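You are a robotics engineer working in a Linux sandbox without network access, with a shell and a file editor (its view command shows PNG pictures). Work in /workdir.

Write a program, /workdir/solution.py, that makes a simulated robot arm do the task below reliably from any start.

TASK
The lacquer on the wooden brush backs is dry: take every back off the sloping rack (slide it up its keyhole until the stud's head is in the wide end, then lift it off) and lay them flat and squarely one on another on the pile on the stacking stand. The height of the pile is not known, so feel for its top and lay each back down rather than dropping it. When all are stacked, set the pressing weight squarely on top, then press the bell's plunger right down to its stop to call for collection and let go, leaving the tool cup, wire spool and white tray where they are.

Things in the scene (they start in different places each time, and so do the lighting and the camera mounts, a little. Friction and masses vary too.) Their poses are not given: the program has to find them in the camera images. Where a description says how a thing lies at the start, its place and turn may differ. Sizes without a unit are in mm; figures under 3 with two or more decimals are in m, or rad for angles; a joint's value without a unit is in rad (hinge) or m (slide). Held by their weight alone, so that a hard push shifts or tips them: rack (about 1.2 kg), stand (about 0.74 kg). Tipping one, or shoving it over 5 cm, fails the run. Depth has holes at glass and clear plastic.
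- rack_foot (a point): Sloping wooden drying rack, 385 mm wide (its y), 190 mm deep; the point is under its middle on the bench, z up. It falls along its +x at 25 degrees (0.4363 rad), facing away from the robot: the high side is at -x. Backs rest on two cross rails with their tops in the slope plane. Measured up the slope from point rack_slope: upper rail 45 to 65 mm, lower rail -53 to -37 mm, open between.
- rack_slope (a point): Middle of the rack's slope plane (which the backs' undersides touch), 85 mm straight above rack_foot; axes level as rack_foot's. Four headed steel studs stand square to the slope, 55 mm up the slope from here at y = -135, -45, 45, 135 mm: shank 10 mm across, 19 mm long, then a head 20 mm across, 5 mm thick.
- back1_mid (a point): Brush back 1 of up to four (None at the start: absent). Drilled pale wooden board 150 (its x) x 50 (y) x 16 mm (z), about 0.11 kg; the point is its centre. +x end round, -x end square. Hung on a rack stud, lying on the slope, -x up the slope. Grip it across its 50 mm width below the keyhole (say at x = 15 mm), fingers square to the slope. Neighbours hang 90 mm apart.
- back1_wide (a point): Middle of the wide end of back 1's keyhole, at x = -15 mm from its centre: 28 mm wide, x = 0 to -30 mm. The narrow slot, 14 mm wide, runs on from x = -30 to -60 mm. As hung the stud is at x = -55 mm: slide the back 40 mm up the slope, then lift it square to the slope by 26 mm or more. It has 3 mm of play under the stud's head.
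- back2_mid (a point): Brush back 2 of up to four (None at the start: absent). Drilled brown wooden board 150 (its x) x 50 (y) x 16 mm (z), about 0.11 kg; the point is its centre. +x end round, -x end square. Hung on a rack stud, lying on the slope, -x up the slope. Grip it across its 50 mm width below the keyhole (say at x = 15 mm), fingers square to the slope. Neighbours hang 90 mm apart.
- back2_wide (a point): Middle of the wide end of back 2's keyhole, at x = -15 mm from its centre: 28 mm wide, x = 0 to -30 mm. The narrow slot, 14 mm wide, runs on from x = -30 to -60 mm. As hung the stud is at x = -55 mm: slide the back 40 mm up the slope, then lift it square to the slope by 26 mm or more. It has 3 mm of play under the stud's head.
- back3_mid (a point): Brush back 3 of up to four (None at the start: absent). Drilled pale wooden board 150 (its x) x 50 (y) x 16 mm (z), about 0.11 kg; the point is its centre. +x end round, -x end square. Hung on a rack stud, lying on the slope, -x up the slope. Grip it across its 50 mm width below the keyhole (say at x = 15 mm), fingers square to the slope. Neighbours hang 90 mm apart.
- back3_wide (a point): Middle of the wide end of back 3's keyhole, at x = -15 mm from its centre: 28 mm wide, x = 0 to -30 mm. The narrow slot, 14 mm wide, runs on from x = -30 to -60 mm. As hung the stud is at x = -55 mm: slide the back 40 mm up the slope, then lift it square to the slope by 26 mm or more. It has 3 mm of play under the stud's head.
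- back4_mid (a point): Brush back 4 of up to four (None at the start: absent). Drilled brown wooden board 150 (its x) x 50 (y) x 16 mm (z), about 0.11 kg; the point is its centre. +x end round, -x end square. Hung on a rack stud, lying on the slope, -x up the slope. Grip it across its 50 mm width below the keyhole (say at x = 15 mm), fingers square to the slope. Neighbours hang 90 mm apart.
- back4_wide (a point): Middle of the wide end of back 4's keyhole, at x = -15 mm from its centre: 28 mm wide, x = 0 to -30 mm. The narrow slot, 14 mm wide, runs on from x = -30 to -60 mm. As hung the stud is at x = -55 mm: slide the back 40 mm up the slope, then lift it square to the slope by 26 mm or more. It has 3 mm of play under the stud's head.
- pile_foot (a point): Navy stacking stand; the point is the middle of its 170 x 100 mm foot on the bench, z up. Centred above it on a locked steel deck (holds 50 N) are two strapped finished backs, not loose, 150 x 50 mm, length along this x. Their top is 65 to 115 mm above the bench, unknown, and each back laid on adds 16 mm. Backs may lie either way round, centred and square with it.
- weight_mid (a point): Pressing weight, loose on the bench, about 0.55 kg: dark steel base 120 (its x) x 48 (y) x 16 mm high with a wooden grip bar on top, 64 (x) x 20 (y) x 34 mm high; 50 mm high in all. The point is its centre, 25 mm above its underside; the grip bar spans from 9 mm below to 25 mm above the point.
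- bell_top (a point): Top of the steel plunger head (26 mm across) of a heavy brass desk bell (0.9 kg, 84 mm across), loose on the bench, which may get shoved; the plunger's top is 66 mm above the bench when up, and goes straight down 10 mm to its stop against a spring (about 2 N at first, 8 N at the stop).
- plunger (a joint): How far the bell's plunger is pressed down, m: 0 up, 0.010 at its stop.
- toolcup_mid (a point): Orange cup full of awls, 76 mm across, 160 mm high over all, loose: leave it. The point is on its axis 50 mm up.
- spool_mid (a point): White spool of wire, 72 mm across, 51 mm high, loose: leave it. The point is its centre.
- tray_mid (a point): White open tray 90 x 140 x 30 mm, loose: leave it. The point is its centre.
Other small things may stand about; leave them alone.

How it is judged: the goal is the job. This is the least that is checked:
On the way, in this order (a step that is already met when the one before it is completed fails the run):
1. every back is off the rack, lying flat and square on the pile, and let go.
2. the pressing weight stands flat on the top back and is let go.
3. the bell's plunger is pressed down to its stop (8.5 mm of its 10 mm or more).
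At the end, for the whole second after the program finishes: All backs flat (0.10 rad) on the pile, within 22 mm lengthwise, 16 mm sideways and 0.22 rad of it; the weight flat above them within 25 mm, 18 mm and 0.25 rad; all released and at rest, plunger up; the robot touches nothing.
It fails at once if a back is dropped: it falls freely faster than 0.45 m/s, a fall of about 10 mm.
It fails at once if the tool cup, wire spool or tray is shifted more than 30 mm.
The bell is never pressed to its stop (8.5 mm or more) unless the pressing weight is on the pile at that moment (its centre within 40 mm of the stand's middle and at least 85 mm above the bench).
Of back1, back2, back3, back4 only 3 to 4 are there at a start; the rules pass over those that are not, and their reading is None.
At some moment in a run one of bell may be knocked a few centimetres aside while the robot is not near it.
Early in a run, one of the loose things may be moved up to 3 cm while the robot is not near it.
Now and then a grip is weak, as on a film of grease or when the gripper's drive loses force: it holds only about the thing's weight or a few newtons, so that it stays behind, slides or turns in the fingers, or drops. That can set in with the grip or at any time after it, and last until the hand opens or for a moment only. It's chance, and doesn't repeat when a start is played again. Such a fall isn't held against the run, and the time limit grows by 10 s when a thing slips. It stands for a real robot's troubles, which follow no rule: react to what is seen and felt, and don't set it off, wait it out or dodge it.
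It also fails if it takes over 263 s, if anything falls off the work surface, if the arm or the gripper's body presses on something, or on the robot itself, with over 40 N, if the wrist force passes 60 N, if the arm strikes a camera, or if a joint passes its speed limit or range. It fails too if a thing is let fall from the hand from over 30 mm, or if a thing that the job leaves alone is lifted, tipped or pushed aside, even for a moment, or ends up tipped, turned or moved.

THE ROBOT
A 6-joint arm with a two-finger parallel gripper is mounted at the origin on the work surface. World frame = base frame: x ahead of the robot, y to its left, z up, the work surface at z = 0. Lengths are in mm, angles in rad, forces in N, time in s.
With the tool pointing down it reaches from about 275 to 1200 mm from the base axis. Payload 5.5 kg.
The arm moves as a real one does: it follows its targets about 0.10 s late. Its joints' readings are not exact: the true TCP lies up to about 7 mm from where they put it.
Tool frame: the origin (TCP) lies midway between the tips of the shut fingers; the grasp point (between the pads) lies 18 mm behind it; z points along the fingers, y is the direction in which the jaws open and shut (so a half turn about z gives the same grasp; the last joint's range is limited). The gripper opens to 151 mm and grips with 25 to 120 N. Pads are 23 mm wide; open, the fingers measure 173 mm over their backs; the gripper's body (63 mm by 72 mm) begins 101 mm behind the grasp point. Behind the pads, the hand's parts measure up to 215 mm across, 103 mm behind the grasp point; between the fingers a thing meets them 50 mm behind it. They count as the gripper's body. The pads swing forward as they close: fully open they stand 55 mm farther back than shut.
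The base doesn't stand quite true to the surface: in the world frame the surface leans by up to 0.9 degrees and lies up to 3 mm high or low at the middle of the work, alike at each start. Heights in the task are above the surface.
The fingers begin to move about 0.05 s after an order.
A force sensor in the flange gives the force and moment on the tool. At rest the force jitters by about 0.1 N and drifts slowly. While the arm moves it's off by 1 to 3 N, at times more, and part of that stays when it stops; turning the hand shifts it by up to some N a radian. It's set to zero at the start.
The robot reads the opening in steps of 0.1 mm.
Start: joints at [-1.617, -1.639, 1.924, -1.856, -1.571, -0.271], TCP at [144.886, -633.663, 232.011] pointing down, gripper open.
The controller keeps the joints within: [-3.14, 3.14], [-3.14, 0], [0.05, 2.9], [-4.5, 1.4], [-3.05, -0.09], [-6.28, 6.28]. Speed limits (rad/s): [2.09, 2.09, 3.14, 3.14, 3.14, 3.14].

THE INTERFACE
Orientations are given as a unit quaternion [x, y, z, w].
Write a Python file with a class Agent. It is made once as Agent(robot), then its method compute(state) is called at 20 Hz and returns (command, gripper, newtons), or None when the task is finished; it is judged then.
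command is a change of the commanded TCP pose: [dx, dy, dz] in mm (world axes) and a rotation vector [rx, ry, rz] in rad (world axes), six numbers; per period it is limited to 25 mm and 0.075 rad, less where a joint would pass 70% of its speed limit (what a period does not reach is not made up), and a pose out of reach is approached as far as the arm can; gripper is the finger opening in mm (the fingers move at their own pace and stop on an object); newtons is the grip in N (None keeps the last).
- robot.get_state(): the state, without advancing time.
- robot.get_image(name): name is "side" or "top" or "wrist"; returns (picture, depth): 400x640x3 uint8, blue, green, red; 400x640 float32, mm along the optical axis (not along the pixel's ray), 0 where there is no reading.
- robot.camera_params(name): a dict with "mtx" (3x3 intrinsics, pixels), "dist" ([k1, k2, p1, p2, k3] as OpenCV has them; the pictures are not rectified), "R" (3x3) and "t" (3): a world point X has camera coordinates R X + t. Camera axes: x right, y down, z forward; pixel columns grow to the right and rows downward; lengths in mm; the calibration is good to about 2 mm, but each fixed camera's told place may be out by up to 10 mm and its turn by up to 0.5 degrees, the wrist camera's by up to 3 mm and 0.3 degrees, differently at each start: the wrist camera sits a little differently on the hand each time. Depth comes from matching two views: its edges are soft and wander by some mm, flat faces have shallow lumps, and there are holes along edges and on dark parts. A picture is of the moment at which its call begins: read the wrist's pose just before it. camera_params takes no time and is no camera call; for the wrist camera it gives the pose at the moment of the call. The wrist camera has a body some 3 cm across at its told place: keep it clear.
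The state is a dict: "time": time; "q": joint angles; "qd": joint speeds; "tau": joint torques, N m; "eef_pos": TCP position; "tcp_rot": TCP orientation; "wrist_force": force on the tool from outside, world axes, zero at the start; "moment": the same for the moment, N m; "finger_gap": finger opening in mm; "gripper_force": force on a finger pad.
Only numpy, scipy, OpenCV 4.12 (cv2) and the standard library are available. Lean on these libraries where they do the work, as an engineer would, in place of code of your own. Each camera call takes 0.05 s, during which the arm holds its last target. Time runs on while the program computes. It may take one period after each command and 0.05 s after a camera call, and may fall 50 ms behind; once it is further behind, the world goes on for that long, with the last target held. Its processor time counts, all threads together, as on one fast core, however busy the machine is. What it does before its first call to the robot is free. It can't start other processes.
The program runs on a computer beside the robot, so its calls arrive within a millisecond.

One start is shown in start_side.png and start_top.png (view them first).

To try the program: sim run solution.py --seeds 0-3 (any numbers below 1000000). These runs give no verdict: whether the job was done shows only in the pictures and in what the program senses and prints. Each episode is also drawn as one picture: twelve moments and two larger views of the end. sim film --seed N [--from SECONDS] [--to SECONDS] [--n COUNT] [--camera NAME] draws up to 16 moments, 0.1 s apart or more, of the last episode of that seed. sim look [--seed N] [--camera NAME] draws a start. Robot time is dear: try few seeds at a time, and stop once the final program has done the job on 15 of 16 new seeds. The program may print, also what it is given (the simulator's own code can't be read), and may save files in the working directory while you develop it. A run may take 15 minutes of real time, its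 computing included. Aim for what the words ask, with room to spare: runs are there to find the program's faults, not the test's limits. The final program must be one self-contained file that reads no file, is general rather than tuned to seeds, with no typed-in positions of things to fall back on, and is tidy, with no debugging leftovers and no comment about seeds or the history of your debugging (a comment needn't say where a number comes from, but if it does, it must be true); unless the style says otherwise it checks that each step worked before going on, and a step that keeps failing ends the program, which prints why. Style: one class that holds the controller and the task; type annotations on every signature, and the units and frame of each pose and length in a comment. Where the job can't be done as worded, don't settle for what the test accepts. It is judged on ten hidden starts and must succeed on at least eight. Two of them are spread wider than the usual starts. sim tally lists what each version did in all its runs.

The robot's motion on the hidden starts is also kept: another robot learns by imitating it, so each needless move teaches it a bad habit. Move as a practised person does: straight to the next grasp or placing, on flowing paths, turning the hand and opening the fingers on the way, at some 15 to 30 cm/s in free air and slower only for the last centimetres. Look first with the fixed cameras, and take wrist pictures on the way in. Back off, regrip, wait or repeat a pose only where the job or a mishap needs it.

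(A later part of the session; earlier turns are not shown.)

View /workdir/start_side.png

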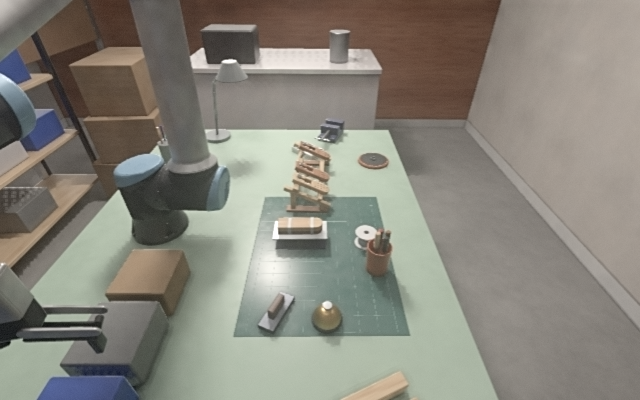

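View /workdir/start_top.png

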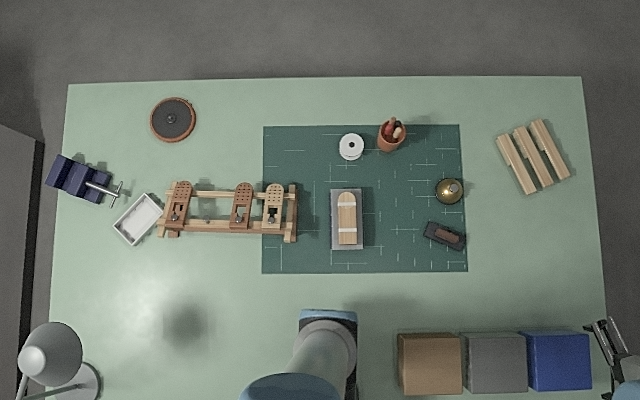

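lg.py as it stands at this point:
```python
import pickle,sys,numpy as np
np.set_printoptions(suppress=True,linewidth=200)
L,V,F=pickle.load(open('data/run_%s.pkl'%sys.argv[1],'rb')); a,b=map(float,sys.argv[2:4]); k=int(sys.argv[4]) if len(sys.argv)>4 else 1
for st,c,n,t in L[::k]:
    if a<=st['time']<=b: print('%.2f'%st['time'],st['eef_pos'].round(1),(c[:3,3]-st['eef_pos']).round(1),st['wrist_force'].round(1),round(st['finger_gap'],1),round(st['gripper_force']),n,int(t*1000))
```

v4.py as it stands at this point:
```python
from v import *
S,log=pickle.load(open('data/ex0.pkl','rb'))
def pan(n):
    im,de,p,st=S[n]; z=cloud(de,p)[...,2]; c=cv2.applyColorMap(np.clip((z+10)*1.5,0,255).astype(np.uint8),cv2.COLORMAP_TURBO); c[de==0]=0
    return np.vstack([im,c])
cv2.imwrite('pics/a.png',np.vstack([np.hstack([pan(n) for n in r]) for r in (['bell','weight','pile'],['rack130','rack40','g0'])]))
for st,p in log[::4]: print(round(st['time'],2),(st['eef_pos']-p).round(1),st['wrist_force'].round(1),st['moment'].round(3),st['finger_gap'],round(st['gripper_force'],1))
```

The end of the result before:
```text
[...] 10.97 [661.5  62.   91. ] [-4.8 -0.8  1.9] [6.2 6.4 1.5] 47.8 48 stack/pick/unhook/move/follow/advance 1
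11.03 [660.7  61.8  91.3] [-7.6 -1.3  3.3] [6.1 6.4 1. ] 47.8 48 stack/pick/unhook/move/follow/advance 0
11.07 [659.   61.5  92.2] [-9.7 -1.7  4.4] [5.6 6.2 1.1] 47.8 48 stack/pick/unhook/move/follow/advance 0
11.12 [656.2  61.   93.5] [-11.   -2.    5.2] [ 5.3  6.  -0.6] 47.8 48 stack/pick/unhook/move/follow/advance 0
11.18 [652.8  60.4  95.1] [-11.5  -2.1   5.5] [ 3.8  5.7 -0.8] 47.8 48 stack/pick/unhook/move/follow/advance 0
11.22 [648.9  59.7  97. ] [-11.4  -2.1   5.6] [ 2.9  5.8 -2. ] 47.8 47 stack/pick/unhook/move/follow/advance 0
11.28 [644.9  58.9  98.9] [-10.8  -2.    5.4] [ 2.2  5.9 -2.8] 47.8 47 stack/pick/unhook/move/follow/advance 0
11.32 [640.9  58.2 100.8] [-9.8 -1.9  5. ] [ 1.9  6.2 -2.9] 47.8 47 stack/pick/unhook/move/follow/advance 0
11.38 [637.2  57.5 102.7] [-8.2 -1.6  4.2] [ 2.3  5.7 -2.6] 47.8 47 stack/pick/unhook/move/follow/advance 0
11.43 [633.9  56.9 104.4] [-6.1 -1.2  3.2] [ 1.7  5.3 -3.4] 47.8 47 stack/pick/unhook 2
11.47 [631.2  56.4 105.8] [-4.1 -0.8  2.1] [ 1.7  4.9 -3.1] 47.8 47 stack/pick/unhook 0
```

```bash
cd /workdir; cat > sh.py <<'E'
import pickle,sys,numpy as np,cv2
L,V,F=pickle.load(open('data/run_%s.pkl'%sys.argv[1],'rb')); a,b=map(float,sys.argv[2:4]); out=[]
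for i,v in enumerate(V):
    if a<=v['t']<=b:
        im=cv2.imdecode(v['raw'][0],1); c=v['camera']
        for j,kind,g,(f,sc) in F:
            if j==i:
                hx,hy={'back':(75,25),'weight':(60,24),'bell':(13,13)}[kind]
                for T,col in ((g,(0,0,255)),(f,(0,255,0))):
                    if T is None: continue
                    P=np.array([[-hx,-hy,0,1],[hx,-hy,0,1],[hx+8,0,0,1],[hx,hy,0,1],[-hx,hy,0,1.]])@T.T
                    cv2.polylines(im,[cv2.projectPoints(P[:,:3].copy(),cv2.Rodrigues(c['R'])[0],c['t'],c['mtx'],c['dist'])[0].round().astype(np.int32)],True,col)
        cv2.putText(im,'%.1f'%v['t'],(5,20),0,.7,(0,255,255),2); out.append(im)
out=out[:12]
while len(out)%3: out.append(out[0]*0)
cv2.imwrite('pics/a.png',np.vstack([np.hstack(out[i:i+3]) for i in range(0,len(out),3)]))
E
python3 sh.py 5620 31 35.9; python3 lg.py 5620 16.8 18.6 2; echo; python3 lg.py 27064 28.9 31.2;echo; python3 lg.py 27064 23.4 27 3
```

View /workdir/pics/a.png

```text
16.88 [483.2 285.9  92.2] [0. 0. 0.] [-1.6 -0.2 -0.4] 61.7 0 stack/pick/close_on 1
16.98 [483.5 285.9  92.5] [-0.3 -0.  -0.3] [-3.4 -1.6  5.6] 47.7 47 stack/pick/close_on 0
17.08 [483.6 285.9  92.6] [-1.9 -0.1  0.4] [-0.5 -0.3  6.4] 47.7 48 stack/pick/unhook/move/follow/advance 0
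17.18 [482.9 285.9  92.9] [-6.6 -0.3  2.8] [2.5 0.5 1.3] 47.7 47 stack/pick/unhook/move/follow/advance 1
17.28 [478.8 285.7  94.5] [-10.3  -0.4   5.1] [ 0.3 -0.1 -1.7] 49.6 6 stack/pick/unhook/move/follow/advance 0
17.38 [471.9 285.4  97.8] [-11.4  -0.4   5.7] [-0.8 -0.2 -0.8] 49.8 5 stack/pick/unhook/move/follow/advance 1
17.48 [464.  285.1 101.8] [-10.4  -0.4   5.1] [-0.6  0.2 -0.8] 49.8 5 stack/pick/unhook/move/follow/advance 0
17.58 [456.7 284.9 105.4] [-7.1 -0.3  3.5] [-1.2  0.3 -0.3] 49.8 5 stack/pick/unhook 0
17.68 [451.4 284.7 108.1] [-3.  -0.2  1.4] [-0.9  0.3  0.4] 49.8 5 stack/pick/unhook 0
17.83 [448.8 284.6 109.5] [ 1.1  0.  -0.6] [-1.3  0.3 -0.1] 49.8 5 stack/search/let_go 0
17.93 [449.6 284.6 109. ] [0.4 0.  0.2] [-0.6  0.  -0.1] 64.1 0 stack/pick/follow/advance 5
18.03 [449.9 284.6 109. ] [1.6 0.1 3.2] [-1.4 -0.3 -0.2] 75.9 0 stack/pick/follow/advance 3
18.13 [450.7 284.6 110.8] [4.9 0.1 9.5] [-1.5 -0.7 -0.7] 76.0 0 stack/pick/follow/advance 1
18.23 [453.5 284.6 116.6] [ 9.6  0.2 16.6] [-1.6 -0.2 -1.2] 76.0 0 stack/pick/follow/advance 0
18.33 [459.5 284.8 127.4] [16.6  0.4 21.4] [-2.4  1.  -0.5] 76.0 0 stack/pick/follow/advance 1
18.43 [470.2 285.1 142. ] [23.5  0.7 13.8] [-3.4  0.3  0.9] 76.0 0 stack/pick/follow/advance 78
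18.58 [488.3 285.7 154.6] [14.8  0.5 -8.9] [-2.5 -0.   0.9] 76.0 0 stack/pick/follow/advance 2

28.93 [ 381.4 -258.4   86.1] [ 0.1 -0.1 -6.1] [ 1.1  4.3 -0.1] -0.0 0 ring/feel_down/advance 1
28.98 [ 381.4 -258.3   83.2] [ 0.1 -0.2 -4. ] [1.6 4.5 0.1] 0.0 0 ring/feel_down/advance 0
29.02 [ 381.4 -258.3   81.2] [ 0.1 -0.2 -2.5] [1.8 4.6 0.1] 0.0 0 ring/feel_down/advance 0
29.07 [ 381.4 -258.3   80. ] [ 0.1 -0.1 -1.9] [1.6 4.3 0.3] 0.0 0 ring/feel_down/advance 0
29.12 [ 381.4 -258.4   79.2] [ 0.1 -0.1 -1.7] [1.7 4.8 0.1] 0.0 0 ring/feel_down/advance 1
29.18 [ 381.5 -258.4   78.6] [ 0.  -0.1 -1.7] [1.2 4.5 0.5] 0.0 0 ring/feel_down/advance 0
29.23 [ 381.5 -258.5   78.1] [ 0.  -0.  -1.7] [1.  4.7 0.3] 0.0 0 ring/feel_down/advance 0
29.27 [ 381.5 -258.5   77.5] [ 0.  -0.  -1.7] [1.3 4.5 0.5] 0.0 0 ring/feel_down/advance 2
29.32 [ 381.5 -258.5   76.9] [ 0.   0.  -1.7] [0.9 3.9 0.1] 0.0 0 ring/feel_down/advance 0
29.38 [ 381.5 -258.5   76.3] [ 0.  -0.  -1.7] [1.2 4.8 0.7] 0.0 0 ring/feel_down/advance 1
29.43 [ 381.5 -258.5   75.7] [ 0.   0.  -1.7] [1.3 4.3 0.6] 0.0 0 ring/feel_down/advance 0
29.48 [ 381.5 -258.5   75.1] [ 0.   0.  -1.7] [1.2 4.5 0.4] 0.0 0 ring/feel_down/advance 0
29.52 [ 381.5 -258.5   74.5] [ 0.   0.  -1.7] [1.4 4.4 0.5] -0.0 0 ring/feel_down/advance 0
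29.57 [ 381.5 -258.5   73.9] [-0.   0.  -1.7] [1.8 4.4 0.7] -0.0 0 ring/feel_down/advance 0
29.62 [ 381.5 -258.5   73.3] [-0.  -0.  -1.7] [1.6 4.2 0.4] 0.0 0 ring/feel_down/advance 0
29.68 [ 381.5 -258.5   72.7] [ 0.   0.  -1.7] [1.7 4.3 0.3] -0.0 0 ring/feel_down/advance 2
29.73 [ 381.5 -258.5   72.1] [ 0.   0.  -1.7] [1.5 4.3 0.5] 0.0 0 ring/feel_down/advance 1
29.77 [ 381.5 -258.5   71.5] [ 0.   0.  -1.7] [0.5 4.2 1.7] 0.0 1 ring/feel_down/advance 2
29.82 [ 381.5 -258.5   70.9] [-0.   0.  -1.8] [0.8 4.7 2.3] -0.0 1 ring/feel_down/advance 4
29.88 [ 381.5 -258.5   70.4] [-0.   0.1 -1.8] [0.6 5.  2.6] -0.0 1 ring/feel_down/advance 0
29.93 [ 381.5 -258.5   69.8] [-0.   0.1 -1.8] [0.4 5.  3.3] -0.0 1 ring/feel_down/advance 0
29.98 [ 381.5 -258.6   69.2] [-0.   0.1 -1.8] [0.2 5.5 3.4] -0.0 2 ring/feel_down/advance 0
30.02 [ 381.5 -258.6   68.6] [-0.   0.1 -1.8] [0.1 5.1 3.9] -0.0 2 ring/feel_down/advance 2
30.07 [ 381.5 -258.6   68. ] [-0.   0.1 -1.8] [0.2 5.4 4.6] -0.0 2 ring/feel_down/advance 0
30.12 [ 381.5 -258.6   67.4] [-0.   0.1 -1.8] [-0.1  5.9  4.8] -0.0 2 ring/feel_down/advance 0
30.18 [ 381.5 -258.6   66.8] [-0.   0.1 -1.9] [-0.3  6.2  4.9] 0.0 2 ring/feel_down/advance 1
30.23 [ 381.5 -258.6   66.2] [-0.   0.1 -1.9] [-0.   6.1  5.1] 0.0 2 ring/feel_down/advance 0
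30.27 [ 381.5 -258.6   65.6] [-0.   0.1 -1.9] [-0.3  6.2  5.5] 0.0 3 ring/feel_down/advance 0
30.32 [ 381.5 -258.6   65.1] [-0.   0.1 -1.9] [-0.6  6.5  5.7] 0.0 3 ring/feel_down/advance 0
30.38 [ 381.5 -258.6   64.5] [-0.   0.1 -1.9] [-0.3  6.7  6.5] 0.0 3 ring/feel_down/advance 0
30.43 [ 381.5 -258.6   63.9] [-0.   0.1 -1.9] [-0.   6.5  6.5] 0.0 3 ring/feel_down/advance 1
30.48 [ 381.5 -258.6   63.3] [-0.   0.1 -1.9] [-0.4  7.2  7.2] 0.0 3 ring/feel_down/advance 0
30.52 [ 381.5 -258.6   62.7] [-0.   0.1 -1.9] [-0.8  6.9  7.3] 0.0 3 ring/feel_down/advance 0
30.57 [ 381.6 -258.6   62.1] [-0.   0.1 -1.9] [-0.7  7.   7.5] 0.0 4 ring/feel_down/advance 1
30.62 [ 381.6 -258.6   61.5] [-0.   0.1 -1.9] [-1.1  7.   8.1] 0.0 4 ring/feel_down/advance 0
30.68 [ 381.7 -258.8   61.1] [0. 0. 0.] [-3.7 10.8 23.2] 0.0 11 ring 0
30.73 [ 381.9 -259.2   61. ] [-0.3  0.4  0.1] [-4.2 11.7 28. ] 0.0 14 ring 0
30.77 [ 382.  -259.3   61.3] [-0.4  0.5 -0.2] [-1.7  8.9 13.7] 0.0 7 ring 0
30.82 [ 382.  -259.2   61.5] [-0.3  0.4  0. ] [1.  6.  7.7] 0.0 4 ring/move/follow/advance 1
30.88 [ 382.  -259.2   61.6] [-0.3  0.4  1. ] [1.1 5.7 7.8] 0.0 4 ring/move/follow/advance 1
30.93 [ 381.9 -259.2   61.8] [-0.3  0.4  3.1] [1.7 5.2 7.2] 0.0 4 ring/move/follow/advance 0
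30.98 [ 381.9 -259.1   62.4] [-0.3  0.4  6.3] [2.1 4.9 6.3] 0.0 3 ring/move/follow/advance 2
31.02 [ 381.9 -259.1   63.8] [-0.3  0.3 10. ] [2.1 4.  4.4] 0.0 3 ring/move/follow/advance 1
31.07 [ 381.9 -259.1   66.3] [-0.3  0.3 13.6] [3.6 3.5 3.1] 0.0 2 ring/move/follow/advance 0
31.12 [ 381.9 -259.    70.2] [-0.2  0.3 16. ] [3.8 2.7 0.8] 0.0 1 ring/move/follow/advance 2
31.18 [ 381.7 -258.8   75.1] [-0.1  0.1 17.2] [ 1.3  4.6 -0.8] 0.0 0 ring/move/follow/advance 0

23.43 [ 549.9 -428.7   72. ] [  0.9  -0.4 -20.8] [-0.6  7.2 -0.4] 42.1 0 stack/pick/follow/advance 0
23.57 [ 550.7 -429.    50.7] [  0.2  -0.3 -13.9] [-1.2  6.8  0.1] 42.1 0 stack/pick/follow/advance 1
23.73 [ 550.8 -429.1   36.5] [ 0.2 -0.2 -6.3] [-1.8  6.5 -0.7] 42.1 0 stack/pick 1
23.88 [ 550.8 -429.2   30.3] [ 0.2 -0.2 -0.7] [-0.8  6.9 -0. ] 42.1 0 stack/pick/close_on 1
24.02 [ 550.9 -429.3   29.5] [ 0.  -0.   0.1] [-0.7  7.   0.1] 27.7 0 stack/pick/close_on 0
24.18 [ 551.3 -429.8   30.1] [-0.3  0.4  0.1] [-1.1  7.1  6.5] 17.1 62 stack/lay/follow/advance 7
24.32 [ 550.8 -429.1   30.5] [ 0.2 -0.2  8.5] [-0.9  6.8 -7.6] 17.1 60 stack/lay/follow/advance 2
24.48 [ 550.3 -428.5   39.5] [ 0.7 -0.6 22.1] [-0.4  6.7 -8.8] 17.0 60 stack/lay/follow/advance 1
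24.62 [ 550.3 -428.3   62.5] [ 0.6 -0.4 34.2] [-1.3  7.1 -9.4] 17.0 60 stack/lay/follow/advance 0
24.77 [ 550.5 -428.1   97.7] [ 0.8  2.2 39.1] [ 0.3  6.8 -8.5] 17.0 60 stack/lay/follow/advance 1
24.93 [ 551.3 -424.7  137.5] [ 2.6 14.9 34.5] [-0.8  4.9 -6.7] 17.1 60 stack/lay/follow/advance 0
25.07 [ 554.2 -408.1  171.9] [ 4.4 27.3 18.8] [-0.2  4.7 -3.9] 17.1 60 stack/lay/follow/advance 0
25.27 [ 559.8 -373.2  192.2] [ 3.7 22.8  3.4] [ 0.7  5.4 -5.3] 17.0 61 stack/lay/follow/advance 1
25.43 [ 563.5 -348.8  194.9] [ 4.8 27.7  1.4] [-0.5  5.7 -5.6] 17.0 60 stack/lay/follow/advance 0
25.57 [ 568.2 -319.8  195.7] [ 4.3 23.9 -0.1] [ 0.5  5.9 -5.8] 17.0 60 stack/lay/follow/advance 0
25.73 [ 572.3 -294.9  194.7] [ 3.5 18.8 -2.4] [ 1.4  4.2 -6.7] 17.0 60 stack/lay/follow/advance 1
25.93 [ 575.6 -273.9  191.1] [ 1.9 11.5 -5.5] [ 2.   3.6 -5.4] 17.0 61 stack/lay/follow/advance 0
26.07 [ 577.2 -262.3  184.4] [ 0.7  4.  -8.8] [ 2.4  5.3 -5.7] 17.0 61 stack/lay/follow/advance 0
26.23 [ 577.4 -258.   174.9] [ 0.5 -0.2 -4. ] [ 2.   4.7 -7.1] 17.0 61 stack/lay/feel_down/advance 1
26.38 [ 577.4 -257.7  170.2] [ 0.5 -0.5 -1.1] [ 1.4  4.4 -6.9] 17.0 61 stack/lay/feel_down/advance 0
26.52 [ 577.5 -257.8  168.4] [ 0.5 -0.4 -1. ] [ 1.3  4.2 -6.4] 17.0 61 stack/lay/feel_down/advance 2
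26.68 [ 577.5 -257.8  166.6] [ 0.4 -0.4 -1.1] [ 1.4  4.1 -5.9] 17.0 61 stack/lay/feel_down/advance 0
26.82 [ 577.6 -258.   165.9] [-0.   0.   0.4] [1.2 4.1 0.1] 23.4 0 stack/lay/let_go 0
26.98 [ 577.6 -257.9  166.4] [0.  0.  3.6] [ 1.4  4.4 -0.1] 41.9 0 stack/lay/move/follow/advance 1
```

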